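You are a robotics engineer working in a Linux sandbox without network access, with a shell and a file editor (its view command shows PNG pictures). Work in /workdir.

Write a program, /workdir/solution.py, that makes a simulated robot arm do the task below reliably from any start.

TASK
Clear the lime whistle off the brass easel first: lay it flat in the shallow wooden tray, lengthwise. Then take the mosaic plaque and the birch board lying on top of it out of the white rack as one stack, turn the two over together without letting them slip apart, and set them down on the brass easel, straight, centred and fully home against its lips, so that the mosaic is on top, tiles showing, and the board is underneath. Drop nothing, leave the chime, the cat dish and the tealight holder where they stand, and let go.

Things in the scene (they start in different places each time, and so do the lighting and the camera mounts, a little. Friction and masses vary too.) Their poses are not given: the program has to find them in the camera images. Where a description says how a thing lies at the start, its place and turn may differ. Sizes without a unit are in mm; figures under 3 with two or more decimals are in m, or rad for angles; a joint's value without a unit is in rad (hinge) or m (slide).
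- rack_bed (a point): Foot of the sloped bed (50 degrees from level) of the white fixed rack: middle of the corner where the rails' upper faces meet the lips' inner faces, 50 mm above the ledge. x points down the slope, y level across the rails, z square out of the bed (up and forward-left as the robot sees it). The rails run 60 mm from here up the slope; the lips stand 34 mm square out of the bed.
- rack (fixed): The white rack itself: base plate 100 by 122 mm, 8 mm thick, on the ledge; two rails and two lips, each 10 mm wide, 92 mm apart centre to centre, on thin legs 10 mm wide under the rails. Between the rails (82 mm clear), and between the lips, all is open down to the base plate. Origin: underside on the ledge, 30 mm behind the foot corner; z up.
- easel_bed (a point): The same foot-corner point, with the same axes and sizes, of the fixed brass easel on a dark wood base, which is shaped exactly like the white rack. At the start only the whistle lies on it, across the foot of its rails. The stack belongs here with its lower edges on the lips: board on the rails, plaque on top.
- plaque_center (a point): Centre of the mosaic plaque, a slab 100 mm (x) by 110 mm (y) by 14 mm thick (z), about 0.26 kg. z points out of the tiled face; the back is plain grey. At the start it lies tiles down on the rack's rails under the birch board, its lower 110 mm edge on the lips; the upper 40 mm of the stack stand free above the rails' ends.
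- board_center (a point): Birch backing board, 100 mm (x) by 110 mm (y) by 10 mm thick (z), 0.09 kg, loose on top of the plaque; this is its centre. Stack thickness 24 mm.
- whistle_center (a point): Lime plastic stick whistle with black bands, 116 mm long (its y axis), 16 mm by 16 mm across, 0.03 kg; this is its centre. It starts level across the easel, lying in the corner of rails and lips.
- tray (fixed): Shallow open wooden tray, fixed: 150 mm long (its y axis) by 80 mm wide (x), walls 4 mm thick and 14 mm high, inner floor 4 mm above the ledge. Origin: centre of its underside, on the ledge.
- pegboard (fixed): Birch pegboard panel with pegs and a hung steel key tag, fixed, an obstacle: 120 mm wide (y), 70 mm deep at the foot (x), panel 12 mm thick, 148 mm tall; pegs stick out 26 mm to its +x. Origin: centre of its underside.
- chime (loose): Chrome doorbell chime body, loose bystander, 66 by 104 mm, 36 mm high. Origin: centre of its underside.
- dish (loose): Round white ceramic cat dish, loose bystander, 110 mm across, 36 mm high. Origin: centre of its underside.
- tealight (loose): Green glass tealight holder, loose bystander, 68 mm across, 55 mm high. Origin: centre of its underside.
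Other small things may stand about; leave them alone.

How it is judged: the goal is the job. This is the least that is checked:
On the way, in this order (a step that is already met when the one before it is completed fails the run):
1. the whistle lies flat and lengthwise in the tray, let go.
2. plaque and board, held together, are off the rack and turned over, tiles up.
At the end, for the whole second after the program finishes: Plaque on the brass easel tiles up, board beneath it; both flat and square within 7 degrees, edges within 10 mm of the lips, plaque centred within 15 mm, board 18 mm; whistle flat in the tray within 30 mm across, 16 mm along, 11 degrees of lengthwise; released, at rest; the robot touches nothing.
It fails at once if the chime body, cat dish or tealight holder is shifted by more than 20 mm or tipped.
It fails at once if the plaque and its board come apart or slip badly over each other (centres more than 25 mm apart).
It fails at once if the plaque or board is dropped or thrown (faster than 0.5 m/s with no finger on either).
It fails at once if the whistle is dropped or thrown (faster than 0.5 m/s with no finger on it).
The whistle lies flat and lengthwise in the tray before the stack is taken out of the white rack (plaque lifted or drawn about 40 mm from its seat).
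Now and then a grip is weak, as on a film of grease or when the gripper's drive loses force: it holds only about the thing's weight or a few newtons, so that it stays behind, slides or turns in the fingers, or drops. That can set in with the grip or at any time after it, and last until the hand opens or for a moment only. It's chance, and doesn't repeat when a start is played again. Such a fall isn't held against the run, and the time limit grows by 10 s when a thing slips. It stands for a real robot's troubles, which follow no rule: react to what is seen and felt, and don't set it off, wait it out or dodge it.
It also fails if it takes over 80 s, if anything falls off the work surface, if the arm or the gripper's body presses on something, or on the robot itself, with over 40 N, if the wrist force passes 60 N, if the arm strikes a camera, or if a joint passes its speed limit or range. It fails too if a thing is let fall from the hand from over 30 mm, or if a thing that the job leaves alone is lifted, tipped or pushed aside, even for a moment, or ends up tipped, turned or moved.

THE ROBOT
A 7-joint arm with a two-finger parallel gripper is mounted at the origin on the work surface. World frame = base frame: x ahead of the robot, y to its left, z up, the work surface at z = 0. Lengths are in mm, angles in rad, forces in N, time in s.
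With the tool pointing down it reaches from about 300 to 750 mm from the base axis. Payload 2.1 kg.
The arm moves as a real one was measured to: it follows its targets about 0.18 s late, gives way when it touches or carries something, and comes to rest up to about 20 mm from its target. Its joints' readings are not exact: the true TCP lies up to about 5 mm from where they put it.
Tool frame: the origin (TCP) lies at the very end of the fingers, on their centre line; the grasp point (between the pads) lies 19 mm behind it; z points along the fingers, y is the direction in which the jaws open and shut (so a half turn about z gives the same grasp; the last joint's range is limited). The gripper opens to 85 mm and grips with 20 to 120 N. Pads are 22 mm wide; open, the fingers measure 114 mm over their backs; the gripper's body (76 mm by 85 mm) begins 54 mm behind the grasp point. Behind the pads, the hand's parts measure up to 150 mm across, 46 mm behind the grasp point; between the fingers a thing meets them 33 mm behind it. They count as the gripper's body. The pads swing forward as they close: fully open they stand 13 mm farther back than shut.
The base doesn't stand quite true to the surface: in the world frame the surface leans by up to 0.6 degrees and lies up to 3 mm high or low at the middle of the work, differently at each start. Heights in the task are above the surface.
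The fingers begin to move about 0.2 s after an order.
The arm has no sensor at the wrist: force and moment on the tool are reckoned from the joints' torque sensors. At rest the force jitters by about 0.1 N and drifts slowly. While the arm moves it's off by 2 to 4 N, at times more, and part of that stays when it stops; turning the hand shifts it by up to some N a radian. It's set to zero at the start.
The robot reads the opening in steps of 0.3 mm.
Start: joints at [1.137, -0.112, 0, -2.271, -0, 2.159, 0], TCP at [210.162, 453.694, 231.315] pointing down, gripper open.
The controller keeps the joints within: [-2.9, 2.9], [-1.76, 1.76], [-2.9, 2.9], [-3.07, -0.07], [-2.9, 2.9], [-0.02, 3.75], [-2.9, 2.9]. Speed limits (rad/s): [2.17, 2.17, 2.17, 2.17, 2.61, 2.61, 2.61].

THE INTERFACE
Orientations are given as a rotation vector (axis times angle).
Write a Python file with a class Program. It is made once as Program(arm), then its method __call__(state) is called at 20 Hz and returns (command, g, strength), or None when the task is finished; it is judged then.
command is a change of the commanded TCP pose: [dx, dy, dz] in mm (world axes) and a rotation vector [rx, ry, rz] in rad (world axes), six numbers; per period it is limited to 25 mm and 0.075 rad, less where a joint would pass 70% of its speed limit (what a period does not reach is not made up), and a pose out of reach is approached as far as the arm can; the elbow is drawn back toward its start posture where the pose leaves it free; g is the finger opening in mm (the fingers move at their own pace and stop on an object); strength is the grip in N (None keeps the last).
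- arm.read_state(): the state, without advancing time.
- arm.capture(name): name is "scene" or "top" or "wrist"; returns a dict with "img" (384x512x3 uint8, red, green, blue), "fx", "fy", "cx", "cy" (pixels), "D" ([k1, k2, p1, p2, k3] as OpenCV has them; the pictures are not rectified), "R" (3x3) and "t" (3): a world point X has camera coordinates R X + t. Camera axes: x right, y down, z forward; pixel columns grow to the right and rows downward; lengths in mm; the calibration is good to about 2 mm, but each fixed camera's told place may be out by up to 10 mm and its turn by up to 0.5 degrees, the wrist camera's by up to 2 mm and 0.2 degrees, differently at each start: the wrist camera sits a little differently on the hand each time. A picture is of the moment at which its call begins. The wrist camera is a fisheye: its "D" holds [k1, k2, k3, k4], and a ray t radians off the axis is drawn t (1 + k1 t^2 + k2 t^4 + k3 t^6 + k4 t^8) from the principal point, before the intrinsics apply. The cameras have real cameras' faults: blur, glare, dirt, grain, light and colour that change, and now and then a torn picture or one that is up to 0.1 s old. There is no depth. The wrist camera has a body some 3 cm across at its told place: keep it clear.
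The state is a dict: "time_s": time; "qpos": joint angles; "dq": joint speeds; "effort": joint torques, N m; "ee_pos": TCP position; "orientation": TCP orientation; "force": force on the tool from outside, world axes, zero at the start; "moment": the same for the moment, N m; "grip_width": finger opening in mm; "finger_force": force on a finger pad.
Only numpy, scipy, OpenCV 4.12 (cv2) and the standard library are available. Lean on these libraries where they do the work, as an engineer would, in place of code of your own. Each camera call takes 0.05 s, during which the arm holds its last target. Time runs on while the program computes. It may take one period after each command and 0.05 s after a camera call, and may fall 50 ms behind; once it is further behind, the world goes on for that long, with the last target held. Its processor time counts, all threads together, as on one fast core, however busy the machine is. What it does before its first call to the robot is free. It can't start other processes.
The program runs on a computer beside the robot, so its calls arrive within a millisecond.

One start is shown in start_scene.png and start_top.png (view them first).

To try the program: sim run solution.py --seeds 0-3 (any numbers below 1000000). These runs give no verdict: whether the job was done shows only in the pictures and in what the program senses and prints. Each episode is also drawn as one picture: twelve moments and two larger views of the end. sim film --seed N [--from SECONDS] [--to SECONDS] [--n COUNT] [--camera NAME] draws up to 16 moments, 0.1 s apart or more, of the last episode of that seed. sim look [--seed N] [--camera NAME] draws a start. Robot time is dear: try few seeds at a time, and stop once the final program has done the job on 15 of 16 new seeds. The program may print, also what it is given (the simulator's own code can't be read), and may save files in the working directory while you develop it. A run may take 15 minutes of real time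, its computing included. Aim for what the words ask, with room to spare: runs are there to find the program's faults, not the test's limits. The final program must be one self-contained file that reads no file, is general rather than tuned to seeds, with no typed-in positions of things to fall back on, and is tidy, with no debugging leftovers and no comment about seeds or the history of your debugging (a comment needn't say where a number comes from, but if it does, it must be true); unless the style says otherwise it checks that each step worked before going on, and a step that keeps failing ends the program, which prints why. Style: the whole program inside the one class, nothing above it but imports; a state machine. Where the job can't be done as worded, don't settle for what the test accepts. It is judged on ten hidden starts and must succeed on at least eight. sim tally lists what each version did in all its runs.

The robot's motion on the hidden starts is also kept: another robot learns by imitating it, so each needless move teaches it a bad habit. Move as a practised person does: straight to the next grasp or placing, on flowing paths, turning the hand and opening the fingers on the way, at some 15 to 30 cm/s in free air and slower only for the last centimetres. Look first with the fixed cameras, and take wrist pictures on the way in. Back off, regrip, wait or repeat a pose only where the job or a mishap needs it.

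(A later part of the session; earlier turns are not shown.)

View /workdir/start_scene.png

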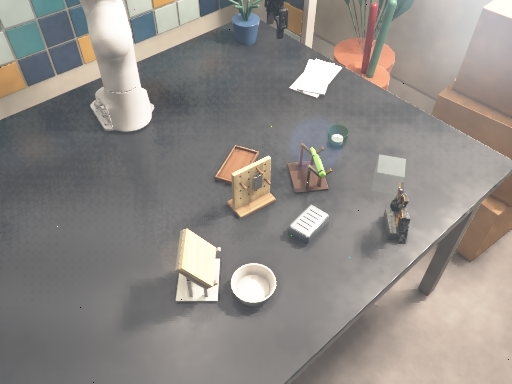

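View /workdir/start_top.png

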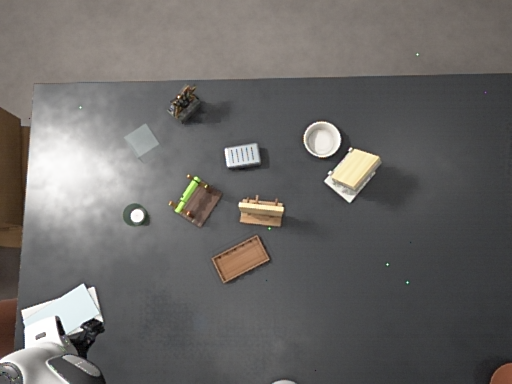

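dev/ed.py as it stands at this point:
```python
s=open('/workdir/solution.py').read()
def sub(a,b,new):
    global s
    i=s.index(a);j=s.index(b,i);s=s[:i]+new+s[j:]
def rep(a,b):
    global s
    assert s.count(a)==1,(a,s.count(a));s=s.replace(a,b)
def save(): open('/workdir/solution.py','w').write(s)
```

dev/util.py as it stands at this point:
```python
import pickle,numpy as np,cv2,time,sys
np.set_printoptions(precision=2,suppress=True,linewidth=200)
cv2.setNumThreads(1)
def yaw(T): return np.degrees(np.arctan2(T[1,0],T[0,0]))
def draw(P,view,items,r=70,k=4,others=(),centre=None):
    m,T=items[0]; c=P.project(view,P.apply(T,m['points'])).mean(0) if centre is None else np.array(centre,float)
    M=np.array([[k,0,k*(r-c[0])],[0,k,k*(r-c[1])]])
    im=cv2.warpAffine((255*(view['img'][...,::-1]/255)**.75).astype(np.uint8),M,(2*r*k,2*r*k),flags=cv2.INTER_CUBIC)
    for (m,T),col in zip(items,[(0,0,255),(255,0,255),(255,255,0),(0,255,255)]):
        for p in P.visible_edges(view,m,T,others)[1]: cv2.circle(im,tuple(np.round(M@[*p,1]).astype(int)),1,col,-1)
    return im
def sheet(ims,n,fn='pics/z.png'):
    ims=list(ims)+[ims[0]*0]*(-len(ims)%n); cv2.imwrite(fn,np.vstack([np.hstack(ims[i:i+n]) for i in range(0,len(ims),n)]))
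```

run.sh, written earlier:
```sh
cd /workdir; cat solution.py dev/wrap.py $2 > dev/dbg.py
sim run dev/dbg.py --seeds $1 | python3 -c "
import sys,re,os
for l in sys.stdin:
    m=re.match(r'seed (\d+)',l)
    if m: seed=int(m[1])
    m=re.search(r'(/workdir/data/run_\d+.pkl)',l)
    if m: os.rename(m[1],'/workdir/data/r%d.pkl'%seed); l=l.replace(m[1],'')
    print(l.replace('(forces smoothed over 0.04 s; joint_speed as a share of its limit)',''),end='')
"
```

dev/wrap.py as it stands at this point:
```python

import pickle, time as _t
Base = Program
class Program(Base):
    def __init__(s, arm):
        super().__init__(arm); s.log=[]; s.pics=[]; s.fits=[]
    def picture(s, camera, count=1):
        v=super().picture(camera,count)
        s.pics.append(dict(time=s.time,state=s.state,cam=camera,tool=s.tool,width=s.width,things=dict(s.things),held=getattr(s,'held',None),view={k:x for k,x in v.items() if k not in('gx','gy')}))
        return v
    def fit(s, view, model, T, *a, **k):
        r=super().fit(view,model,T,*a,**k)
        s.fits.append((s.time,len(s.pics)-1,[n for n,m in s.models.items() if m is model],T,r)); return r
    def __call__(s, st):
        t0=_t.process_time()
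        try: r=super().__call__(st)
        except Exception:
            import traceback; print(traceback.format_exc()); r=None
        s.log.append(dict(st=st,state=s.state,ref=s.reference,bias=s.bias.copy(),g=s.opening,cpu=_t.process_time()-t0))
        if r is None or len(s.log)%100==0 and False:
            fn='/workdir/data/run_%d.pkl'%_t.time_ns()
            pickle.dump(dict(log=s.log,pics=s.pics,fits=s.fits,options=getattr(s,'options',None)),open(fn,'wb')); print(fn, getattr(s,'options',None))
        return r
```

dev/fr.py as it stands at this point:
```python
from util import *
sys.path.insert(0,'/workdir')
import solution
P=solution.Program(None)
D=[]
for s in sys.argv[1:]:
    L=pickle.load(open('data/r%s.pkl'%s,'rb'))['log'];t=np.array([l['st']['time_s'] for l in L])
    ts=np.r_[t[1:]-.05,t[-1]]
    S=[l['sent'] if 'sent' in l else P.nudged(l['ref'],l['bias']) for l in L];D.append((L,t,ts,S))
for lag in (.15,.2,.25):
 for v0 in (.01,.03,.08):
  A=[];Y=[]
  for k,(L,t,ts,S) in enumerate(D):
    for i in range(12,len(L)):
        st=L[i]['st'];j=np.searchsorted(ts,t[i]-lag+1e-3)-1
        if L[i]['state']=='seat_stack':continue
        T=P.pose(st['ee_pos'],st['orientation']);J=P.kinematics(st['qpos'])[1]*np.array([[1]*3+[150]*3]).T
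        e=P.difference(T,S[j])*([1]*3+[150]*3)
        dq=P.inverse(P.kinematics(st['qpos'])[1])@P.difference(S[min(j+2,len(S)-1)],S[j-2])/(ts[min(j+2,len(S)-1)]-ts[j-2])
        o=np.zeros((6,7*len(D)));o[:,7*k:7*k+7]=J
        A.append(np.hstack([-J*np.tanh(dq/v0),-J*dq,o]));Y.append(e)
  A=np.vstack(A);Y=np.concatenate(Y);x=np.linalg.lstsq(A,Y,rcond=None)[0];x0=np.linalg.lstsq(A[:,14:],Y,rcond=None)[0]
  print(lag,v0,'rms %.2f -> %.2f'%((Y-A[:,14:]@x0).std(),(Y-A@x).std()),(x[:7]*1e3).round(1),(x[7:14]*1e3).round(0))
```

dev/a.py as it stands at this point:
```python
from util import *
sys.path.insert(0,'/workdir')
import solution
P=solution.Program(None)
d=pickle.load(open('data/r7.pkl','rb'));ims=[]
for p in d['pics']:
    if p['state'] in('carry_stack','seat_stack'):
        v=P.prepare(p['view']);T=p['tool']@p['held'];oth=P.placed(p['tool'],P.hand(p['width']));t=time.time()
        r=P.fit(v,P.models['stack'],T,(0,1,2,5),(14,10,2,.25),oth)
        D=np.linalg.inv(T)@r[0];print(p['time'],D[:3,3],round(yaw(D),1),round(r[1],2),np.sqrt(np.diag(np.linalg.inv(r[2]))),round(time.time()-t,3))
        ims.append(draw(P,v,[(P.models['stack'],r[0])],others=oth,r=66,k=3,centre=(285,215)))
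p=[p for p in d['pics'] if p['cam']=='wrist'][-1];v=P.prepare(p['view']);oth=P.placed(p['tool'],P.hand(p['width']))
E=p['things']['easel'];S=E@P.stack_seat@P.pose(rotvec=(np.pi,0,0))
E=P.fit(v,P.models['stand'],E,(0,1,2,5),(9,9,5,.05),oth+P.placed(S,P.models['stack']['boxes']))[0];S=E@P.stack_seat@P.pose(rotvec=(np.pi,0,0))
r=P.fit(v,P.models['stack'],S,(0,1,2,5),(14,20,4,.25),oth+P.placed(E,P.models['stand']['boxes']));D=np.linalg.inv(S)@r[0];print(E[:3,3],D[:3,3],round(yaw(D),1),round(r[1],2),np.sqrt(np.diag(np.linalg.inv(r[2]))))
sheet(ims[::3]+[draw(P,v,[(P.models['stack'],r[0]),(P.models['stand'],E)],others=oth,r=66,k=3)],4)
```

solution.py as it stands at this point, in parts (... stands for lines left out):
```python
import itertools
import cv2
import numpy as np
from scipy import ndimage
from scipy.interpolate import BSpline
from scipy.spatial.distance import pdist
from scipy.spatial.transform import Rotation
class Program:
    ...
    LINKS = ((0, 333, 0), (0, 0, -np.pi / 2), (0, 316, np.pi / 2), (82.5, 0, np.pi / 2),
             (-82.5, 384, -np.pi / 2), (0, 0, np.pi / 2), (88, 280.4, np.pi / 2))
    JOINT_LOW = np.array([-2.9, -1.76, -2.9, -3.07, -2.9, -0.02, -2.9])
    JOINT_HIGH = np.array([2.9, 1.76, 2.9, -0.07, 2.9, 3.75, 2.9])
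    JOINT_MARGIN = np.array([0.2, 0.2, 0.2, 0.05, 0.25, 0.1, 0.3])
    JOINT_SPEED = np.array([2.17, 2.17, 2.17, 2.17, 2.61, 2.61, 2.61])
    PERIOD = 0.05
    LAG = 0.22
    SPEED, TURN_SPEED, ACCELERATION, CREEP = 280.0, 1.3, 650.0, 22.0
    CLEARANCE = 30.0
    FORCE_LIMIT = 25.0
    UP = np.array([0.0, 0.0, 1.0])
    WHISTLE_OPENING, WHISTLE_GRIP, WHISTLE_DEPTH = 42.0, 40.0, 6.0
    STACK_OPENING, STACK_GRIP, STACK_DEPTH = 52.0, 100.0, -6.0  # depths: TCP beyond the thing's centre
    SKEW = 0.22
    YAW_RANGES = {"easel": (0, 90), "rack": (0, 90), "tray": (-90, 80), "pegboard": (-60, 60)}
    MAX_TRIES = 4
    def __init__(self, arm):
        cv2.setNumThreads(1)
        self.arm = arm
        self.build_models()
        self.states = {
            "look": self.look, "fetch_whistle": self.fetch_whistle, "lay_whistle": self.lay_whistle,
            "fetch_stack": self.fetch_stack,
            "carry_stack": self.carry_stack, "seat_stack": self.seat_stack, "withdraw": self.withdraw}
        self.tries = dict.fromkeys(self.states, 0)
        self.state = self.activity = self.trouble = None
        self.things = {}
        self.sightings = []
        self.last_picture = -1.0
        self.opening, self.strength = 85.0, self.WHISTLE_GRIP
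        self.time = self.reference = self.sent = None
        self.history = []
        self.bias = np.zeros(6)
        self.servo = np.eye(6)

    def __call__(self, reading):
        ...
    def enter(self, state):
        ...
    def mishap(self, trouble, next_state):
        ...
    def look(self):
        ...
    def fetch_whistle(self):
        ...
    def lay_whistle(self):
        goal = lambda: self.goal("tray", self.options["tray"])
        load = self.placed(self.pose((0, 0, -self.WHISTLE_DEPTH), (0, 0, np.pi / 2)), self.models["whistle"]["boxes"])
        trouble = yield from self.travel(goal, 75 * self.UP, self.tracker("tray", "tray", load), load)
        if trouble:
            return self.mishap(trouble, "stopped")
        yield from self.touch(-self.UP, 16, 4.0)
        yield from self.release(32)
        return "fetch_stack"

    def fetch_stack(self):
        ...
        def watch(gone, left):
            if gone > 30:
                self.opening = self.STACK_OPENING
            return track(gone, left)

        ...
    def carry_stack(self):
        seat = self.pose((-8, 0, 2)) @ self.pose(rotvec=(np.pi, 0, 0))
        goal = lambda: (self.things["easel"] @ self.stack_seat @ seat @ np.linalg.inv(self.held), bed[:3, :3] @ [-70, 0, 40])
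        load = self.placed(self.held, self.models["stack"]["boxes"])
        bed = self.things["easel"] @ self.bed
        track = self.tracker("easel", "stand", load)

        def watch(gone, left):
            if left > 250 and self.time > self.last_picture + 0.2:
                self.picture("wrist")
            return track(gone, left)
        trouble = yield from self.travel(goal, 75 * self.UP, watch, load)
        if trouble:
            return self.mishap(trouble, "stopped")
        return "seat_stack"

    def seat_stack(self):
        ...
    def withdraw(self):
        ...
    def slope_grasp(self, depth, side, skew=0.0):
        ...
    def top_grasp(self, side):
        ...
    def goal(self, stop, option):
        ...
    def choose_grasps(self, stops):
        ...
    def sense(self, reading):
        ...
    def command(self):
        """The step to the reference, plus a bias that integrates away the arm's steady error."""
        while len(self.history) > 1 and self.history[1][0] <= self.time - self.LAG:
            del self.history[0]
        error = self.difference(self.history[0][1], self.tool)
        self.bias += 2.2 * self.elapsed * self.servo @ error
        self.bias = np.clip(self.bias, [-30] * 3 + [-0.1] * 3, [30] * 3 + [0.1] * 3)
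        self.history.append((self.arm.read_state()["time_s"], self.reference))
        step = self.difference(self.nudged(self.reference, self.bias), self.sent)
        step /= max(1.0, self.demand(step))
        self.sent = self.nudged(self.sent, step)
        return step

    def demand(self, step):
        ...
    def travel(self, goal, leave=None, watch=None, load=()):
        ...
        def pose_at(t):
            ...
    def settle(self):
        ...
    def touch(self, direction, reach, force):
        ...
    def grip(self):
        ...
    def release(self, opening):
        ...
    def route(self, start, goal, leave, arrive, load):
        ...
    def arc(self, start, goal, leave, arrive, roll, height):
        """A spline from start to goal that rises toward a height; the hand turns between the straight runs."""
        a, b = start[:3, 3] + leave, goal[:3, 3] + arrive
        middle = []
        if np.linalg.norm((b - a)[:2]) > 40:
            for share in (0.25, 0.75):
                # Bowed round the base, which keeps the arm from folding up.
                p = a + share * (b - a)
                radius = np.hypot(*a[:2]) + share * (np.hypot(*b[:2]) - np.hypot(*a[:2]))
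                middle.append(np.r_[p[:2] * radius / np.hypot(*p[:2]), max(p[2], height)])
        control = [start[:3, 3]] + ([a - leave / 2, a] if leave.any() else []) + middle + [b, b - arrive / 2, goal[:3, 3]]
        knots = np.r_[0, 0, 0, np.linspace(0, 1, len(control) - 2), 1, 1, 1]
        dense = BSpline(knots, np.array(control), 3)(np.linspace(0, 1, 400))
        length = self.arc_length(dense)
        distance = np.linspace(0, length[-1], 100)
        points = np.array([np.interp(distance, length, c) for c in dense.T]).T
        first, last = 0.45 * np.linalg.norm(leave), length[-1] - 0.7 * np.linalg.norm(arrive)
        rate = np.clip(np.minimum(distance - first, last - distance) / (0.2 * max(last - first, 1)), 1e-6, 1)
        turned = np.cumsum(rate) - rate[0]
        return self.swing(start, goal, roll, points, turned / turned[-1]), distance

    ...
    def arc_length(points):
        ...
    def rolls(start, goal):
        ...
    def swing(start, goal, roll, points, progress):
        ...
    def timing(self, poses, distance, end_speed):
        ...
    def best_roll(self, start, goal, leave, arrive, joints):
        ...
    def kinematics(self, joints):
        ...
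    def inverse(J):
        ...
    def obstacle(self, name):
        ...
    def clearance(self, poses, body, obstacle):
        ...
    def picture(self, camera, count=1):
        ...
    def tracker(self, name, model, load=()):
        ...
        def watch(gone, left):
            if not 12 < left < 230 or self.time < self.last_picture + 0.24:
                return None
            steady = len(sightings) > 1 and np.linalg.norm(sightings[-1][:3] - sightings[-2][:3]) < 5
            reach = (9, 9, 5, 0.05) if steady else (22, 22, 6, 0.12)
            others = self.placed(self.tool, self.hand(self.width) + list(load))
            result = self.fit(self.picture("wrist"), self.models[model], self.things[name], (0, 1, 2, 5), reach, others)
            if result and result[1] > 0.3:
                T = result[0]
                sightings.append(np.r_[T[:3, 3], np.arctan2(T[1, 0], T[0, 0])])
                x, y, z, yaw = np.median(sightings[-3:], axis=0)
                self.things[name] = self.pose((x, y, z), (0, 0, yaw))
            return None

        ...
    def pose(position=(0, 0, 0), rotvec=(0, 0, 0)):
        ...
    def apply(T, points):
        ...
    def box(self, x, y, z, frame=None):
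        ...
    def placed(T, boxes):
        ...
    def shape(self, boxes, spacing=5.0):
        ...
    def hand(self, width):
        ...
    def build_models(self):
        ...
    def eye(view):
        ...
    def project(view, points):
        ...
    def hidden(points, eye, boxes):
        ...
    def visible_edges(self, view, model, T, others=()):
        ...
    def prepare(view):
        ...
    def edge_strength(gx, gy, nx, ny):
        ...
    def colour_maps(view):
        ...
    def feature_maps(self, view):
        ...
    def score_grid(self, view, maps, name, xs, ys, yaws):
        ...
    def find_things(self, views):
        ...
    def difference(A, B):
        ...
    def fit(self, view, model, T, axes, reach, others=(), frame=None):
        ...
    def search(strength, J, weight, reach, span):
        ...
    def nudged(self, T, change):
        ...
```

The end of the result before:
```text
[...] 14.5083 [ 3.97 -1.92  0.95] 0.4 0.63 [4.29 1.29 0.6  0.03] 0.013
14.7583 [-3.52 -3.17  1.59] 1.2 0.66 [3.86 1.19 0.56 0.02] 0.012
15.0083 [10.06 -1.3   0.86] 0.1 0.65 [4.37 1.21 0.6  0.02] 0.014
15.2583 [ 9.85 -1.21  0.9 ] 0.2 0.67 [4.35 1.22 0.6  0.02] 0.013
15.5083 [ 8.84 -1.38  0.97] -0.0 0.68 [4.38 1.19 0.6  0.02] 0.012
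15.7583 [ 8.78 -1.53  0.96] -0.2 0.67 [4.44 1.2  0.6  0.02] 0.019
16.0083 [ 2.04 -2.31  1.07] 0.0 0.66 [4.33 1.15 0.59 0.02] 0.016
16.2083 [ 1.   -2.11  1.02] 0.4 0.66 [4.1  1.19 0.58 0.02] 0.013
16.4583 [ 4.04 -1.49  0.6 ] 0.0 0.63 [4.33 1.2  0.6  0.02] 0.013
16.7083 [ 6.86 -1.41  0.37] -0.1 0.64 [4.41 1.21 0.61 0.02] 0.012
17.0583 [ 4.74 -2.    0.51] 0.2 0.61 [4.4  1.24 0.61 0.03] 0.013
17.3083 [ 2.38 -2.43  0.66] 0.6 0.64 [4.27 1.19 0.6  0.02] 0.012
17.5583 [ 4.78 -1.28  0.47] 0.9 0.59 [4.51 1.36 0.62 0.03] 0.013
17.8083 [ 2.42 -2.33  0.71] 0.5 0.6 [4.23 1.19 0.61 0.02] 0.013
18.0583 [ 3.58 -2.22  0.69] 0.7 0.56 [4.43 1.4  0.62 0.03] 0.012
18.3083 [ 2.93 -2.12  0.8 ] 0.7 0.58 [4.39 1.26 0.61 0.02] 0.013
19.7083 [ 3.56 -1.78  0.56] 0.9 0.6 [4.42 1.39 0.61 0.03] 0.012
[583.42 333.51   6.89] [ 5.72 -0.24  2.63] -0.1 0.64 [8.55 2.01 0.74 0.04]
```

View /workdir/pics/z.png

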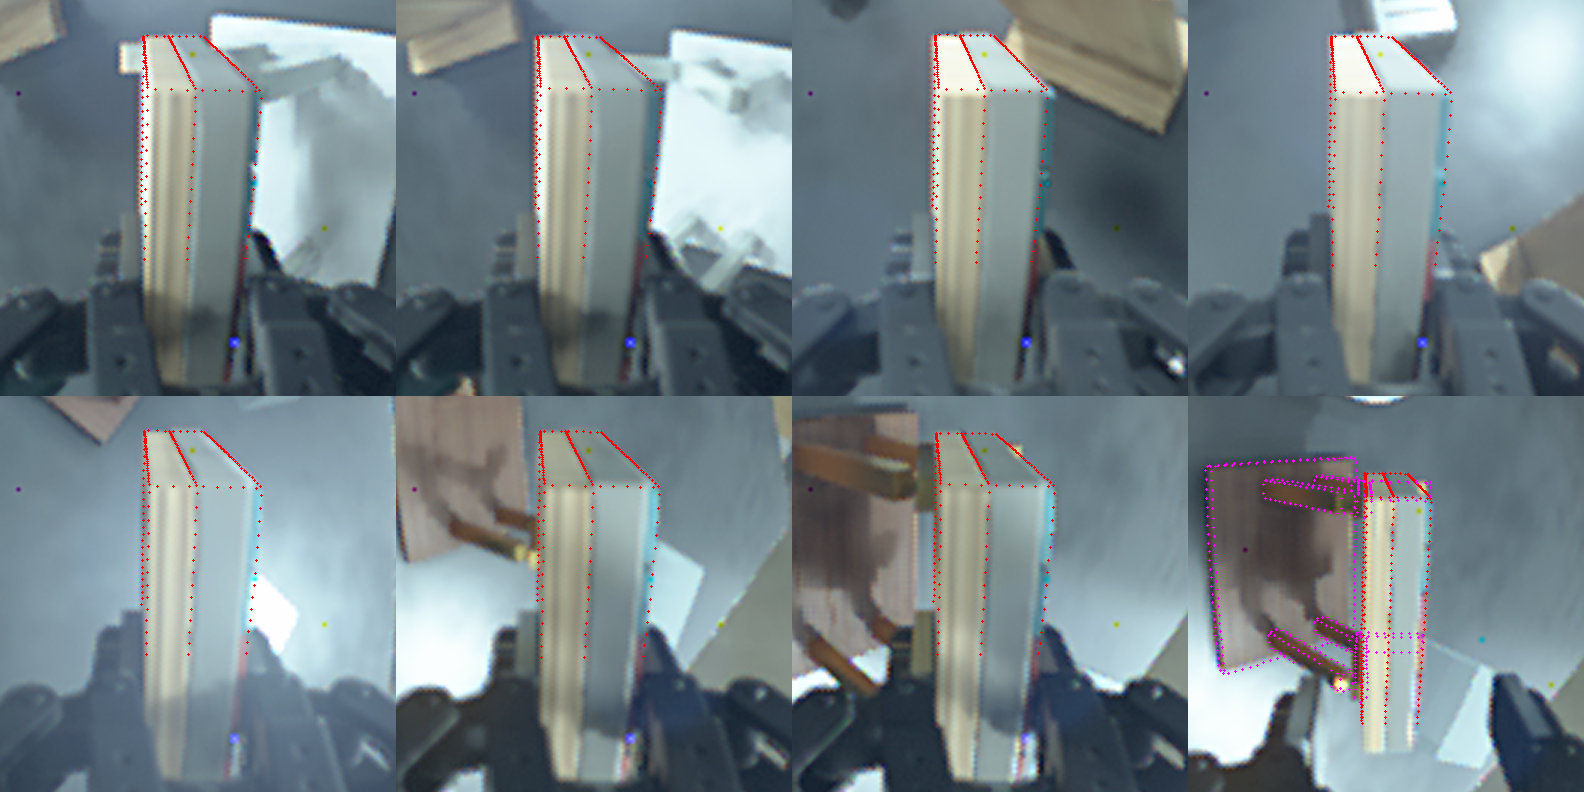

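```bash
cd /workdir/dev; python3 - <<'E'
from ed import *
rep("2.2 * self.elapsed","3.0 * self.elapsed")
rep("self.nudged(self.reference, self.bias), self.sent","self.nudged(self.reference, self.bias + 0.3 * self.servo @ error), self.sent")
rep("self.release(32)","self.release(29)")
rep("0.45 * np.linalg.norm(leave)","0.65 * np.linalg.norm(leave)")
rep("> 2.5:\n            yield","> 3.5:\n            yield")
rep('''self.travel(goal, 75 * self.UP, watch, load)''','''self.travel(goal, (self.things["rack"] @ self.bed)[:3, :3] @ [-70, 0, 8], watch, load)''')
rep("if left > 250 and self.time > self.last_picture + 0.2:","if gone < 110 and self.time > self.last_picture + 0.19:")
rep('''            if gone > 30:
''','''            if 60 < gone < 190 and self.time > self.last_picture + 0.19:
                self.picture("wrist")
            if gone > 60:
''')
rep("if not 12 < left < 230 or","if not 12 < left < 190 or")
save()
E
sed -i "s/bias=s.bias.copy(),/bias=s.bias.copy(),sent=s.sent,/" wrap.py; cd ..; time bash dev/run.sh 0,5,6,19
```

```text
seed 0: ran (23.02 s, 0.92 s of it while the program computed)
  peaks : {'wrist_N': 7.75, 'joint_speed': 0.53}
  printed:
    Done.
     {'whistle': -1, 'tray': 1, 'stack': (-1, 0.22), 'easel': (-1, 0.22)}
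seed 5: ran (24.43 s, 1.38 s of it while the program computed)
  peaks : {'wrist_N': 8.03, 'joint_speed': 0.7}
  printed:
    Done.
     {'whistle': -1, 'tray': -1, 'stack': (1, -0.22), 'easel': (1, -0.22)}
seed 6: ran (22.52 s, 0.77 s of it while the program computed)
  peaks : {'wrist_N': 5.99, 'joint_speed': 0.61}
  printed:
    Done.
     {'whistle': -1, 'tray': -1, 'stack': (-1, 0.22), 'easel': (-1, 0.22)}
seed 19: ran (22.52 s, 1.62 s of it while the program computed)
  peaks : {'wrist_N': 5.67, 'joint_speed': 0.7}
  printed:
    Done.
     {'whistle': -1, 'tray': -1, 'stack': (1, 0.22), 'easel': (1, 0.22)}
seed 0 drawn, picture: /workdir/pics/film_26_0.png
seed 5 drawn, picture: /workdir/pics/film_26_5.png
seed 6 drawn, picture: /workdir/pics/film_26_6.png
seed 19 drawn, picture: /workdir/pics/film_26_19.png
4 run

real	0m39.844s
user	0m0.056s
sys	0m0.022s
```

```bash
cd /workdir; cat > dev/ends.py <<'E'
import sys,cv2,numpy as np,glob,os
ims=[]
for s in sys.argv[1:]:
    f=max(glob.glob('/workdir/pics/film_*_%s.png'%s),key=os.path.getmtime);im=cv2.imread(f)[675:]
    im=np.hstack([im[120:330,170:430],cv2.resize(im[60:400,700:1150],(278,210),interpolation=cv2.INTER_AREA)]);im=cv2.resize(im,None,fx=1.5,fy=1.5);cv2.putText(im,s,(4,22),0,.8,(0,255,255),2);ims.append(im)
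ims+=[ims[0]*0]*(len(ims)%2)
cv2.imwrite('/workdir/pics/ends.png',np.vstack([np.hstack(ims[i:i+2]) for i in range(0,len(ims),2)]))
E
python3 dev/ends.py 0 5 6 19
cat > dev/a.py <<'E'
from util import *
sys.path.insert(0,'/workdir')
import solution
P=solution.Program(None);ims=[]
for s in sys.argv[1:]:
  d=pickle.load(open('data/r%s.pkl'%s,'rb'));print('seed',s)
  F=[(t,n[0],r) for t,i,n,T,r in d['fits'] if t>0 and r]
  for n in ('easel','tray','rack','stand'):
    X=np.array([[*r[0][:3,3],yaw(r[0]),r[1]] for t,m,r in F if m==n]);print(' ',n,X[-1].round(1),'dev',np.linalg.norm(X[:,:3]-X[-1,:3],axis=1).round(0),(X[:,3]-X[-1,3]).round(1),X[:,4].min().round(2))
  o=[]
  for p in d['pics']:
    if p['state'] in('carry_stack','seat_stack'):
        v=P.prepare(p['view']);T=p['tool']@p['held'];oth=P.placed(p['tool'],P.hand(p['width']))
        r=P.fit(v,P.models['stack'],T,(0,1,2,5),(14,10,2,.25),oth)
        D=np.linalg.inv(T)@r[0];x=np.r_[D[:3,3],np.radians(yaw(D))]
        if not o:x0=x;ims.append(draw(P,v,[(P.models['stack'],r[0])],others=oth,r=66,k=3,centre=(285,215)))
        o.append([*D[:3,3],yaw(D),r[1],np.sqrt((x-x0)@r[2]@(x-x0))])
  print(np.array(o).T.round(1))
  p=[p for p in d['pics'] if p['cam']=='wrist'][-1];v=P.prepare(p['view']);oth=P.placed(p['tool'],P.hand(p['width']))
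  E=p['things']['easel'];S=E@P.stack_seat@P.pose(rotvec=(np.pi,0,0))
  E=P.fit(v,P.models['stand'],E,(0,1,2,5),(9,9,5,.05),oth+P.placed(S,P.models['stack']['boxes']))[0];S=E@P.stack_seat@P.pose(rotvec=(np.pi,0,0))
  r=P.fit(v,P.models['stack'],S,(0,1,2,5),(14,20,4,.25),oth+P.placed(E,P.models['stand']['boxes']));D=np.linalg.inv(S)@r[0];print('  final',D[:3,3],round(yaw(D),1),round(r[1],2))
  ims.append(draw(P,v,[(P.models['stack'],r[0]),(P.models['stand'],E)],others=oth,r=66,k=3))
  for p in [p for p in d['pics'] if p['state']=='fetch_stack'][:2]:
    v=p['view'];ims.append(draw(P,v,[(P.sketches['tray'],p['things']['tray'])],r=99,k=2));print('  h',p['tool'][2,3])
  L=d['log'];Q=np.array([l['st']['qpos'] for l in L]);print('  q',Q.min(0),Q.max(0))
  for a,b in zip(L,L[1:]):
    if a['state']!=b['state']:
        st=b['st'];e=P.difference(P.pose(st['ee_pos'],st['orientation']),a['ref']);print('  ',a['state'],'%.1f'%st['time_s'],e[:3],np.degrees(e[3:]),'cpu %d'%(1e3*b['cpu']))
sheet(ims,4)
E
python3 dev/a.py 0 5 6 19; python3 dev/fr.py 0 5 6 19 | tail -4
```

View /workdir/pics/z.png

View /workdir/pics/ends.png

```text
seed 0
  easel [ 488.9 -113.9    1.6   64.8    0.5] dev [4. 2. 1. 1. 0.] [1.3 0.5 1.  0.2 0. ] 0.51
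  tray [420.4 118.    5.4   9.2   0.8] dev [7. 8. 5. 4. 0. 1. 0.] [ 0.1 -1.5 -0.7 -0.6 -0.8 -0.6  0. ] 0.49
  rack [519.9 298.8   8.2  38.1   0.6] dev [4. 2. 1. 1. 1. 0.] [-0.4 -0.  -0.5 -0.2  0.2  0. ] 0.44
  stand [ 489.3 -113.6    2.1   65.7    0.5] dev [3. 2. 2. 2. 0.] [0.4 0.4 0.1 0.1 0. ] 0.52
[[ 3.9  3.8  3.3  4.1 -2.3 -3.1 -4.4 -1.5 -0.7  1.2  1.8]
 [-1.5 -1.3 -1.8 -0.6 -0.1 -0.1 -0.1 -0.3 -0.7 -0.6 -0.8]
 [ 1.6  1.6  1.5  1.7 -0.3 -0.5 -0.8 -0.3 -0.1  0.2  0.4]
 [-1.2 -1.  -1.6 -0.6  0.8  0.8  1.1  0.8  0.5  0.6  0.2]
 [ 0.6  0.6  0.6  0.6  0.6  0.6  0.6  0.6  0.6  0.6  0.6]
 [ 0.   0.1  0.2  0.4  3.1  3.4  3.9  3.4  3.3  2.8  2.6]]
  final [-2.9   3.19  0.23] 1.8 0.58
  h 25.98313172321227
  h 68.96867474770077
  q [-0.45 -0.36 -1.09 -2.75 -0.05  2.03 -1.45] [ 1.14  0.4   0.15 -2.27  1.77  2.83  2.34]
   look 1.1 [0.   0.01 0.  ] [ 0. -0.  0.] cpu 233
   fetch_whistle 6.0 [ 0.97 -0.43  2.09] [ 0.09 -1.03  0.43] cpu 20
   lay_whistle 10.5 [ 1.77 -0.01  2.01] [-0.03 -0.22  0.09] cpu 17
   fetch_stack 15.4 [ 0.32  0.04 -0.71] [-0.12  0.   -0.03] cpu 33
   carry_stack 19.4 [ 1.89 -2.92  6.73] [ 0.22 -0.09  0.05] cpu 0
   seat_stack 20.5 [ 2.42 -1.71  2.46] [ 0.29 -0.33 -0.24] cpu 2
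   withdraw 21.6 [0.17 3.34 0.39] [-0.06 -0.42 -0.09] cpu 31
seed 5
  easel [474.8 347.5   1.6  49.5   0.6] dev [3. 2. 1. 1. 1. 2. 0. 0.] [ 0.2 -0.1 -0.5 -0.5 -0.5 -0.3 -0.4  0. ] 0.52
  tray [519.5  -7.4   0.8  12.5   0.8] dev [3. 3. 3. 1. 0.] [-0.2 -0.7 -0.1 -0.1  0. ] 0.67
  rack [ 601.6 -235.6   -3.1   43.     0.6] dev [2. 1. 1. 1. 1. 1. 0.] [-0.4 -0.7 -0.6 -1.  -0.9 -0.3  0. ] 0.59
  stand [471.8 344.6   3.5  49.5   0.5] dev [2. 3. 2. 0. 0.] [-0.3 -0.4 -0.2  0.   0. ] 0.52
[[ 0.   0.7  1.6 -0.   7.8  7.2  7.2  7.6  8.   5.1]
 [-0.3 -0.3 -0.5 -0.1  0.5  0.6  1.1  1.6  1.2  1.5]
 [-0.2 -0.2 -0.3 -0.1 -0.9 -0.9 -1.1 -1.2 -1.1 -1. ]
 [ 3.   2.9  2.8  3.2  6.2  6.2  6.9  7.2  6.5  6.6]
 [ 0.6  0.6  0.6  0.6  0.7  0.7  0.7  0.6  0.6  0.6]
 [ 0.   0.2  0.3  0.1  2.4  2.2  2.2  2.2  2.1  1.7]]
  final [ 7.13 -1.84  4.06] 0.5 0.64
  h 13.13967492204329
  h 51.76847354544001
  q [-0.55 -0.15 -0.54 -2.7  -0.04  2.16 -0.59] [ 1.35  0.45  0.24 -2.13  2.1   3.15  2.44]
   look 1.5 [0. 0. 0.] [ 0. -0. -0.] cpu 286
   fetch_whistle 6.0 [0.9  0.64 1.3 ] [-1.35 -0.35  3.71] cpu 19
   lay_whistle 10.3 [-2.89  0.22  1.65] [ 0.21 -0.06  6.27] cpu 13
   fetch_stack 15.8 [ 0.33 -0.22  2.8 ] [ 0.03 -0.86  1.68] cpu 27
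   carry_stack 20.3 [-6.96  1.87  6.22] [ 0.25 -0.1   4.39] cpu 0
   seat_stack 21.9 [ 3.6  -2.96  2.15] [-0.23 -0.39  4.33] cpu 2
   withdraw 23.0 [-2.91  1.26 -0.09] [ 0.18 -0.28  4.33] cpu 28
seed 6
  easel [ 661.9 -226.8    2.7   55.2    0.3] dev [4. 3. 2. 1. 0.] [0.9 0.5 0.8 0.2 0. ] 0.26
  tray [440.3 -91.2   6.6  16.5   0.7] dev [6. 5. 3. 2. 0.] [0.5 0.6 0.2 0.1 0. ] 0.44
  rack [534.1 273.9   6.5  78.5   0.5] dev [3. 2. 2. 1. 0.] [-0.8 -0.3 -0.5  0.1  0. ] 0.48
  stand [ 663.8 -228.     1.9   56.     0.3] dev [3. 3. 2. 2. 1. 0.] [ 0.6  0.1  0.2 -0.5  0.1  0. ] 0.3
[[ 2.   1.6  1.6  2.1 -0.9  0.4  0.3  0.2  0.7  0.7  0.6]
 [-0.3 -0.4 -0.6 -0.8 -0.9 -0.7 -0.9 -0.4 -0.3  0.1 -0.9]
 [ 0.1  0.2  0.1  0.2 -0.2  0.1  0.1  0.  -0.1  0.   0.1]
 [-0.4 -0.7 -0.8 -0.3  0.   0.1  0.4  0.7  1.1  1.4  0.4]
 [ 0.5  0.5  0.5  0.5  0.4  0.4  0.4  0.4  0.4  0.4  0.4]
 [ 0.   0.2  0.1  0.6  1.1  1.   1.4  1.1  1.4  1.4  1.3]]
  final [-1.67  0.8  -0.65] -0.3 0.42
  h 18.66554301213577
  h 54.66880840303728
  q [-0.73 -0.25 -0.59 -2.6  -0.05  1.98 -0.55] [ 1.14  0.74  0.32 -1.6   1.07  2.79  2.57]
   look 1.0 [-0. -0. -0.] [0. 0. 0.] cpu 199
   fetch_whistle 6.3 [3.26 0.58 1.58] [ 0.08 -0.61  0.43] cpu 18
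   lay_whistle 10.3 [ 1.03 -0.28  2.41] [-0.14 -0.15  0.01] cpu 10
   fetch_stack 14.1 [1.52 0.9  0.01] [ 0.15 -0.13  0.02] cpu 47
   carry_stack 18.7 [ 0.48 -4.18  6.72] [ 0.14 -0.19 -0.12] cpu 0
   seat_stack 20.0 [ 2.85 -0.72  3.8 ] [-0.07 -0.87  0.43] cpu 1
   withdraw 21.1 [ 0.64  3.05 -1.15] [-0.12 -0.09 -0.04] cpu 31
seed 19
  easel [650.7 159.8   1.   60.8   0.5] dev [2. 1. 1. 1. 0.] [0.6 0.1 0.2 0.1 0. ] 0.5
  tray [457.1 121.8   3.7  17.6   0.7] dev [4. 3. 2. 2. 0.] [1.  0.7 0.4 0.6 0. ] 0.67
  rack [ 448.8 -187.6   -1.2   46.6    0.6] dev [2. 3. 3. 2. 1. 0.] [-0.1 -0.5 -0.6 -0.8 -0.3  0. ] 0.58
  stand [653.7 161.6   0.3  60.9   0.5] dev [5. 4. 3. 2. 1. 0.] [ 0.1  0.4  0.1 -0.2 -0.1  0. ] 0.47
[[ 3.9  3.9  2.6  4.7  5.5  3.1  4.7  4.2  5.   7.3  4.3]
 [ 1.1  1.1  0.5 -2.1  1.9  1.2  1.4  0.7 -2.3 -1.6  0.7]
 [ 0.8  0.9  0.9  1.   0.3  0.6  0.6  0.8  0.8  0.8  0.6]
 [ 0.2  0.2  0.2 -2.4 -0.3 -0.6 -0.5 -0.3 -2.7 -2.9 -0. ]
 [ 0.6  0.6  0.6  0.6  0.6  0.5  0.5  0.4  0.4  0.5  0.5]
 [ 0.   0.2  0.6  2.8  1.2  1.4  0.7  0.4  2.2  3.   0.7]]
  final [2.88 2.82 1.16] 0.1 0.63
  h 16.15188042784442
  h 54.67951982391489
  q [-0.64 -0.19 -0.42 -2.54 -0.    1.91 -0.65] [ 1.14  0.57  0.24 -1.93  1.53  2.9   2.56]
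   look 1.8 [-0.  0. -0.] [0. 0. 0.] cpu 308
   fetch_whistle 5.9 [4.51 2.09 2.64] [ 0.48 -0.64 -0.16] cpu 14
   lay_whistle 9.9 [0.98 0.1  1.8 ] [-0.08 -0.04 -0.23] cpu 19
   fetch_stack 14.7 [ 1.25 -0.53 -0.04] [ 0.27 -0.4  -0.27] cpu 44
   carry_stack 19.2 [-0.7   0.24  6.48] [ 0.09 -0.09  0.08] cpu 0
   seat_stack 20.1 [4.87 0.83 6.17] [ 0.04 -0.77 -0.01] cpu 2
   withdraw 21.1 [0.63 3.23 1.12] [ 0.01 -0.45 -0.02] cpu 19
0.2 0.08 rms 6.95 -> 5.25 [ 0.3 -1.7  7.2  4.6 26.4 16.7 14.8] [31. 89. -0. 86.  5. 26. 35.]
0.25 0.01 rms 5.90 -> 5.21 [ 0.7  0.2  3.7  3.1 19.5 11.  12.5] [-17.  37. -40.  43. -31.  -8.  -9.]
0.25 0.03 rms 5.90 -> 5.18 [ 0.7  0.2  5.   4.1 23.1 13.5 14.5] [-19.  37. -44.  40. -37. -15. -12.]
0.25 0.08 rms 5.90 -> 5.16 [ 0.6 -0.3  7.1  5.7 28.7 17.8 18.1] [-20.  39. -48.  37. -45. -24. -17.]
```

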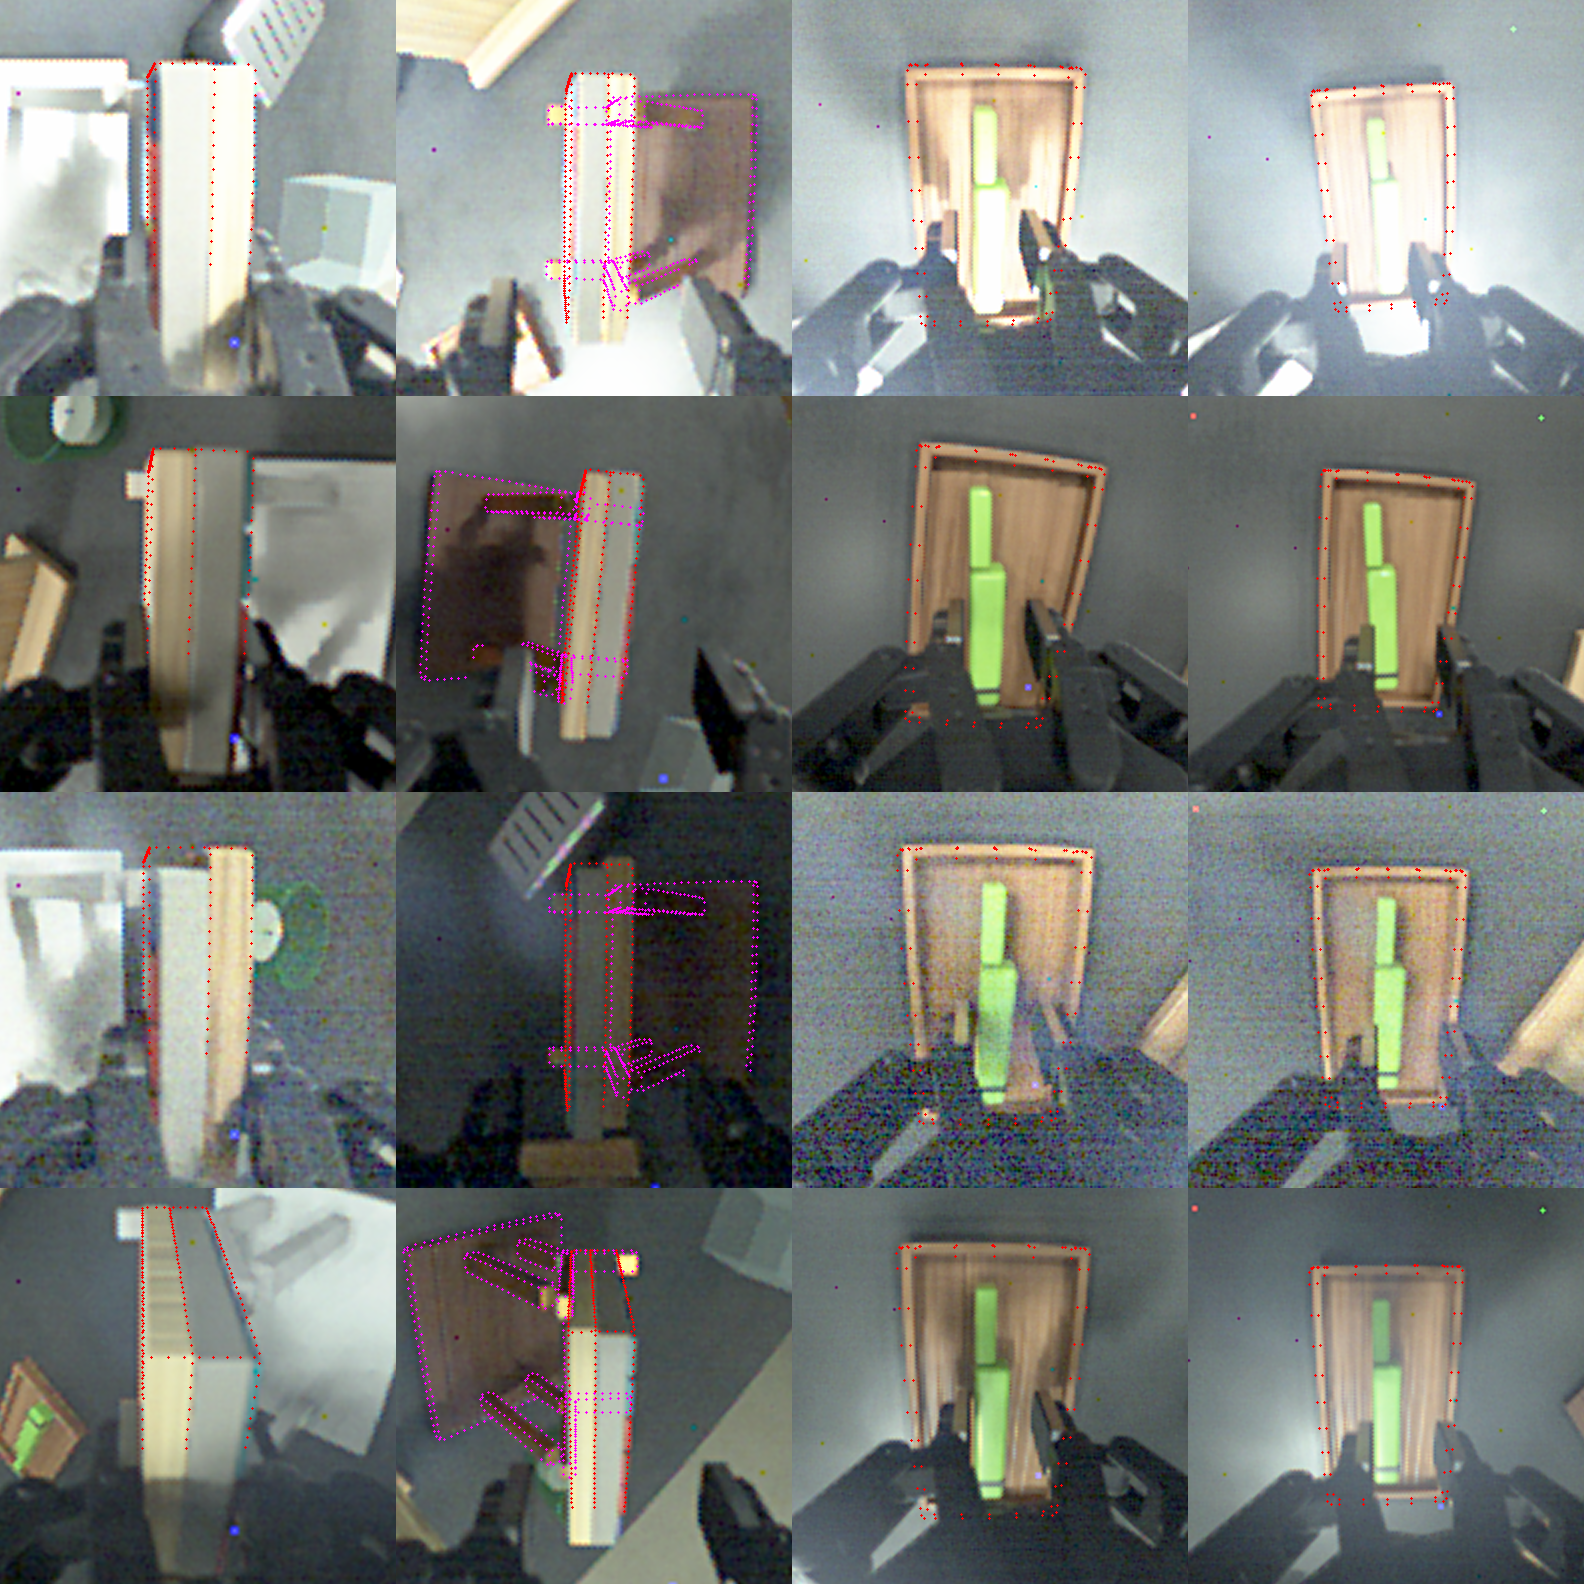

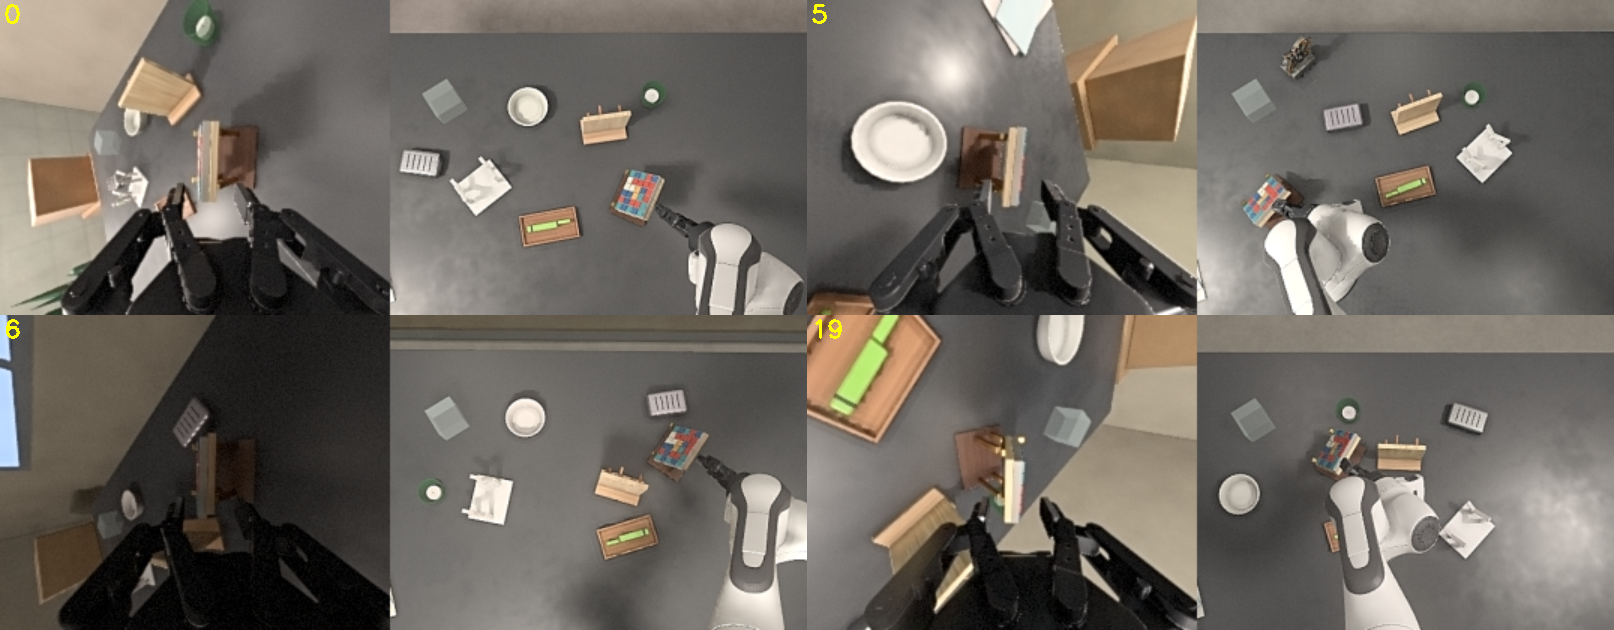

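```bash
cd /workdir; cat > dev/b.py <<'E'
from util import *
sys.path.insert(0,'/workdir')
import solution
P=solution.Program(None)
L=pickle.load(open('data/r%s.pkl'%sys.argv[1],'rb'))['log']
for a,l in zip(L,L[1:]):
    st=l['st']
    if float(sys.argv[2])<st['time_s']<float(sys.argv[3]):
        T=P.pose(st['ee_pos'],st['orientation']);step=P.difference(l['sent'],a['sent']);q=st['qpos'];J=P.kinematics(q)[1]
        qc=q+P.inverse(J)@P.difference(a['ref'],T);Jc=P.kinematics(qc)[1];lim=.7*.05*P.JOINT_SPEED
        print('%.2f'%st['time_s'],q,'v%3d'%(np.linalg.norm(step[:3])),'dem %.2f %.2f %.2f'%tuple(np.abs(M@step/lim).max() for M in (P.inverse(J),P.inverse(Jc),np.linalg.pinv(Jc))),'dq %.2f'%np.abs(st['dq']/P.JOINT_SPEED/.7).max(),l['bias'][:3].round(0),l['bias'][3:])
E
python3 dev/b.py 5 2.4 5.2
```

```text
2.43 [ 1.03 -0.1  -0.05 -2.4  -0.03  2.44  0.25] v  7 dem 0.45 0.49 0.49 dq 0.54 [-4. -4.  1.] [-0.01 -0.01  0.01]
2.48 [ 1.02 -0.1  -0.06 -2.42 -0.03  2.48  0.3 ] v  7 dem 0.45 0.46 0.47 dq 0.56 [-5. -5.  2.] [-0.01 -0.01  0.01]
2.53 [ 1.01 -0.11 -0.06 -2.45 -0.04  2.52  0.35] v  7 dem 0.46 0.47 0.47 dq 0.56 [-6. -5.  4.] [-0.01 -0.01  0.01]
2.58 [ 0.99 -0.11 -0.06 -2.47 -0.04  2.56  0.4 ] v  8 dem 0.46 0.47 0.48 dq 0.54 [-7. -6.  5.] [-0.01 -0.01  0.01]
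2.63 [ 0.98 -0.12 -0.06 -2.49 -0.04  2.6   0.45] v  8 dem 0.47 0.48 0.48 dq 0.52 [-7. -6.  6.] [-0.   -0.01  0.01]
2.68 [ 0.97 -0.13 -0.06 -2.52 -0.04  2.64  0.49] v  8 dem 0.48 0.49 0.49 dq 0.50 [-8. -7.  6.] [-0.   -0.01  0.01]
2.73 [ 0.95 -0.14 -0.06 -2.54 -0.04  2.69  0.54] v  8 dem 0.48 0.49 0.49 dq 0.48 [-8. -7.  7.] [-0.   -0.01  0.  ]
2.78 [ 0.94 -0.14 -0.06 -2.56 -0.04  2.73  0.58] v  8 dem 0.48 0.49 0.49 dq 0.47 [-8. -7.  7.] [-0.   -0.01  0.  ]
2.83 [ 0.92 -0.15 -0.07 -2.59 -0.04  2.77  0.62] v  8 dem 0.48 0.54 0.56 dq 0.48 [-8. -7.  7.] [-0. -0.  0.]
2.88 [ 0.91 -0.15 -0.07 -2.61 -0.03  2.81  0.66] v  8 dem 0.48 0.67 0.71 dq 0.49 [-8. -7.  7.] [ 0. -0.  0.]
2.93 [ 0.9  -0.15 -0.08 -2.63 -0.01  2.86  0.68] v  8 dem 0.48 0.80 0.87 dq 0.48 [-8. -7.  6.] [ 0. -0. -0.]
3.03 [ 0.9  -0.15 -0.1  -2.67  0.07  2.95  0.71] v 10 dem 0.64 1.23 1.44 dq 0.44 [-8. -5.  5.] [ 0.  0. -0.]
3.08 [ 0.9  -0.15 -0.11 -2.68  0.1   2.98  0.71] v  8 dem 0.81 1.68 2.25 dq 0.40 [-7. -4.  4.] [ 0.    0.   -0.01]
3.13 [ 0.91 -0.14 -0.13 -2.69  0.15  3.01  0.71] v  8 dem 0.94 1.99 3.46 dq 0.59 [-6. -3.  3.] [ 0.01  0.   -0.01]
3.18 [ 0.93 -0.14 -0.15 -2.7   0.21  3.04  0.7 ] v  5 dem 0.75 1.33 3.87 dq 0.75 [-6. -2.  2.] [ 0.    0.   -0.01]
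3.28 [ 1.01 -0.12 -0.22 -2.7   0.36  3.09  0.65] v  7 dem 0.94 1.35 5.58 dq 0.81 [-3. -0. -0.] [ 0.01  0.   -0.01]
3.33 [ 1.05 -0.11 -0.25 -2.7   0.43  3.1   0.62] v  5 dem 0.94 1.08 5.19 dq 0.62 [-0. -0. -1.] [ 0.01  0.   -0.02]
3.38 [ 1.09 -0.1  -0.28 -2.7   0.49  3.12  0.58] v  5 dem 0.94 0.97 4.36 dq 0.74 [ 3. -0. -3.] [ 0.02  0.   -0.03]
3.43 [ 1.13 -0.1  -0.31 -2.7   0.56  3.13  0.54] v  4 dem 0.94 0.94 3.15 dq 0.87 [ 6. -0. -4.] [ 0.03  0.   -0.04]
3.53 [ 1.22 -0.08 -0.37 -2.68  0.73  3.14  0.42] v  4 dem 0.94 0.85 1.58 dq 0.83 [15. -1. -6.] [ 0.05  0.   -0.07]
3.58 [ 1.25 -0.08 -0.4  -2.67  0.79  3.15  0.37] v  4 dem 0.94 0.76 1.22 dq 0.62 [19. -2. -7.] [ 0.06  0.   -0.09]
3.63 [ 1.27 -0.07 -0.42 -2.66  0.85  3.15  0.33] v  3 dem 0.94 0.64 0.93 dq 0.73 [24. -3. -8.] [ 0.08  0.01 -0.1 ]
3.68 [ 1.29 -0.07 -0.43 -2.65  0.93  3.15  0.28] v  3 dem 0.94 0.53 0.71 dq 0.86 [ 28.  -4. -10.] [ 0.09  0.01 -0.1 ]
3.78 [ 1.33 -0.05 -0.46 -2.62  1.09  3.15  0.14] v  3 dem 0.94 0.43 0.52 dq 0.83 [ 30.  -5. -13.] [ 0.1   0.01 -0.1 ]
3.83 [ 1.34 -0.04 -0.47 -2.61  1.16  3.15  0.09] v  4 dem 0.94 0.37 0.43 dq 0.62 [ 30.  -6. -15.] [ 0.1   0.01 -0.1 ]
3.88 [ 1.34 -0.03 -0.48 -2.6   1.22  3.15  0.04] v  4 dem 0.94 0.31 0.36 dq 0.73 [ 30.  -7. -17.] [ 0.1   0.02 -0.1 ]
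3.93 [ 1.35 -0.03 -0.48 -2.58  1.29  3.15 -0.01] v  4 dem 0.94 0.26 0.29 dq 0.85 [ 30.  -8. -18.] [ 0.1   0.02 -0.1 ]
4.03 [ 1.35 -0.01 -0.48 -2.55  1.45  3.14 -0.14] v  5 dem 0.94 0.23 0.25 dq 0.75 [ 30. -10. -22.] [ 0.1   0.03 -0.1 ]
4.08 [ 1.34  0.   -0.49 -2.54  1.51  3.13 -0.19] v  6 dem 0.94 0.25 0.25 dq 0.53 [ 30. -11. -24.] [ 0.1   0.04 -0.1 ]
4.13 [ 1.34  0.01 -0.49 -2.52  1.56  3.12 -0.23] v  7 dem 0.94 0.27 0.27 dq 0.58 [ 30. -12. -27.] [ 0.1   0.04 -0.1 ]
4.18 [ 1.33  0.02 -0.49 -2.51  1.61  3.11 -0.27] v  9 dem 0.94 0.34 0.34 dq 0.64 [ 30. -13. -29.] [ 0.1   0.05 -0.1 ]
4.28 [ 1.3   0.05 -0.49 -2.48  1.73  3.08 -0.36] v 13 dem 0.94 0.54 0.54 dq 0.54 [ 30. -15. -30.] [ 0.1   0.05 -0.1 ]
4.33 [ 1.29  0.07 -0.49 -2.47  1.77  3.06 -0.4 ] v 16 dem 0.94 0.66 0.66 dq 0.39 [ 30. -15. -30.] [ 0.1   0.06 -0.1 ]
4.38 [ 1.28  0.08 -0.49 -2.46  1.8   3.04 -0.42] v 19 dem 0.94 0.83 0.83 dq 0.43 [ 30. -15. -30.] [ 0.1   0.06 -0.1 ]
4.43 [ 1.26  0.1  -0.49 -2.45  1.85  3.02 -0.45] v 19 dem 0.94 0.85 0.85 dq 0.48 [ 30. -15. -30.] [ 0.1   0.06 -0.1 ]
4.53 [ 1.23  0.16 -0.49 -2.41  1.93  2.94 -0.5 ] v 18 dem 0.94 0.87 0.87 dq 0.48 [ 30. -13. -30.] [ 0.1   0.06 -0.1 ]
4.58 [ 1.21  0.2  -0.5  -2.39  1.96  2.91 -0.52] v  4 dem 0.16 0.15 0.15 dq 0.50 [ 30. -11. -30.] [ 0.1   0.05 -0.1 ]
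4.63 [ 1.19  0.24 -0.5  -2.37  1.99  2.88 -0.52] v  3 dem 0.15 0.14 0.15 dq 0.56 [ 30.  -9. -30.] [ 0.1   0.05 -0.1 ]
4.68 [ 1.18  0.28 -0.5  -2.34  2.01  2.85 -0.53] v  2 dem 0.12 0.14 0.14 dq 0.61 [ 30.  -8. -30.] [ 0.1   0.05 -0.1 ]
4.78 [ 1.17  0.37 -0.49 -2.28  2.04  2.83 -0.54] v  5 dem 0.21 0.22 0.23 dq 0.50 [ 30.  -5. -28.] [ 0.1   0.04 -0.1 ]
4.83 [ 1.17  0.4  -0.49 -2.26  2.06  2.82 -0.54] v  2 dem 0.06 0.07 0.07 dq 0.38 [ 30.  -3. -26.] [ 0.1   0.03 -0.1 ]
4.88 [ 1.17  0.43 -0.49 -2.24  2.07  2.82 -0.54] v  2 dem 0.05 0.04 0.04 dq 0.26 [ 30.  -2. -23.] [ 0.1   0.03 -0.1 ]
4.93 [ 1.17  0.44 -0.48 -2.22  2.08  2.82 -0.55] v  2 dem 0.09 0.09 0.09 dq 0.16 [ 30.  -2. -21.] [ 0.1   0.03 -0.1 ]
4.98 [ 1.17  0.45 -0.48 -2.21  2.09  2.82 -0.56] v  2 dem 0.04 0.04 0.04 dq 0.11 [ 30.  -3. -18.] [ 0.1   0.02 -0.1 ]
5.03 [ 1.17  0.45 -0.48 -2.21  2.1   2.83 -0.56] v  1 dem 0.02 0.02 0.02 dq 0.07 [ 30.  -4. -15.] [ 0.1   0.02 -0.1 ]
5.08 [ 1.18  0.45 -0.48 -2.2   2.1   2.83 -0.57] v  1 dem 0.01 0.01 0.01 dq 0.05 [ 30.  -4. -14.] [ 0.1   0.02 -0.1 ]
5.13 [ 1.18  0.45 -0.48 -2.2   2.1   2.83 -0.57] v  0 dem 0.02 0.02 0.02 dq 0.04 [ 30.  -5. -12.] [ 0.1   0.02 -0.1 ]
5.18 [ 1.18  0.45 -0.48 -2.2   2.1   2.84 -0.57] v  0 dem 0.02 0.02 0.02 dq 0.03 [ 30.  -6. -11.] [ 0.1   0.02 -0.1 ]
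```

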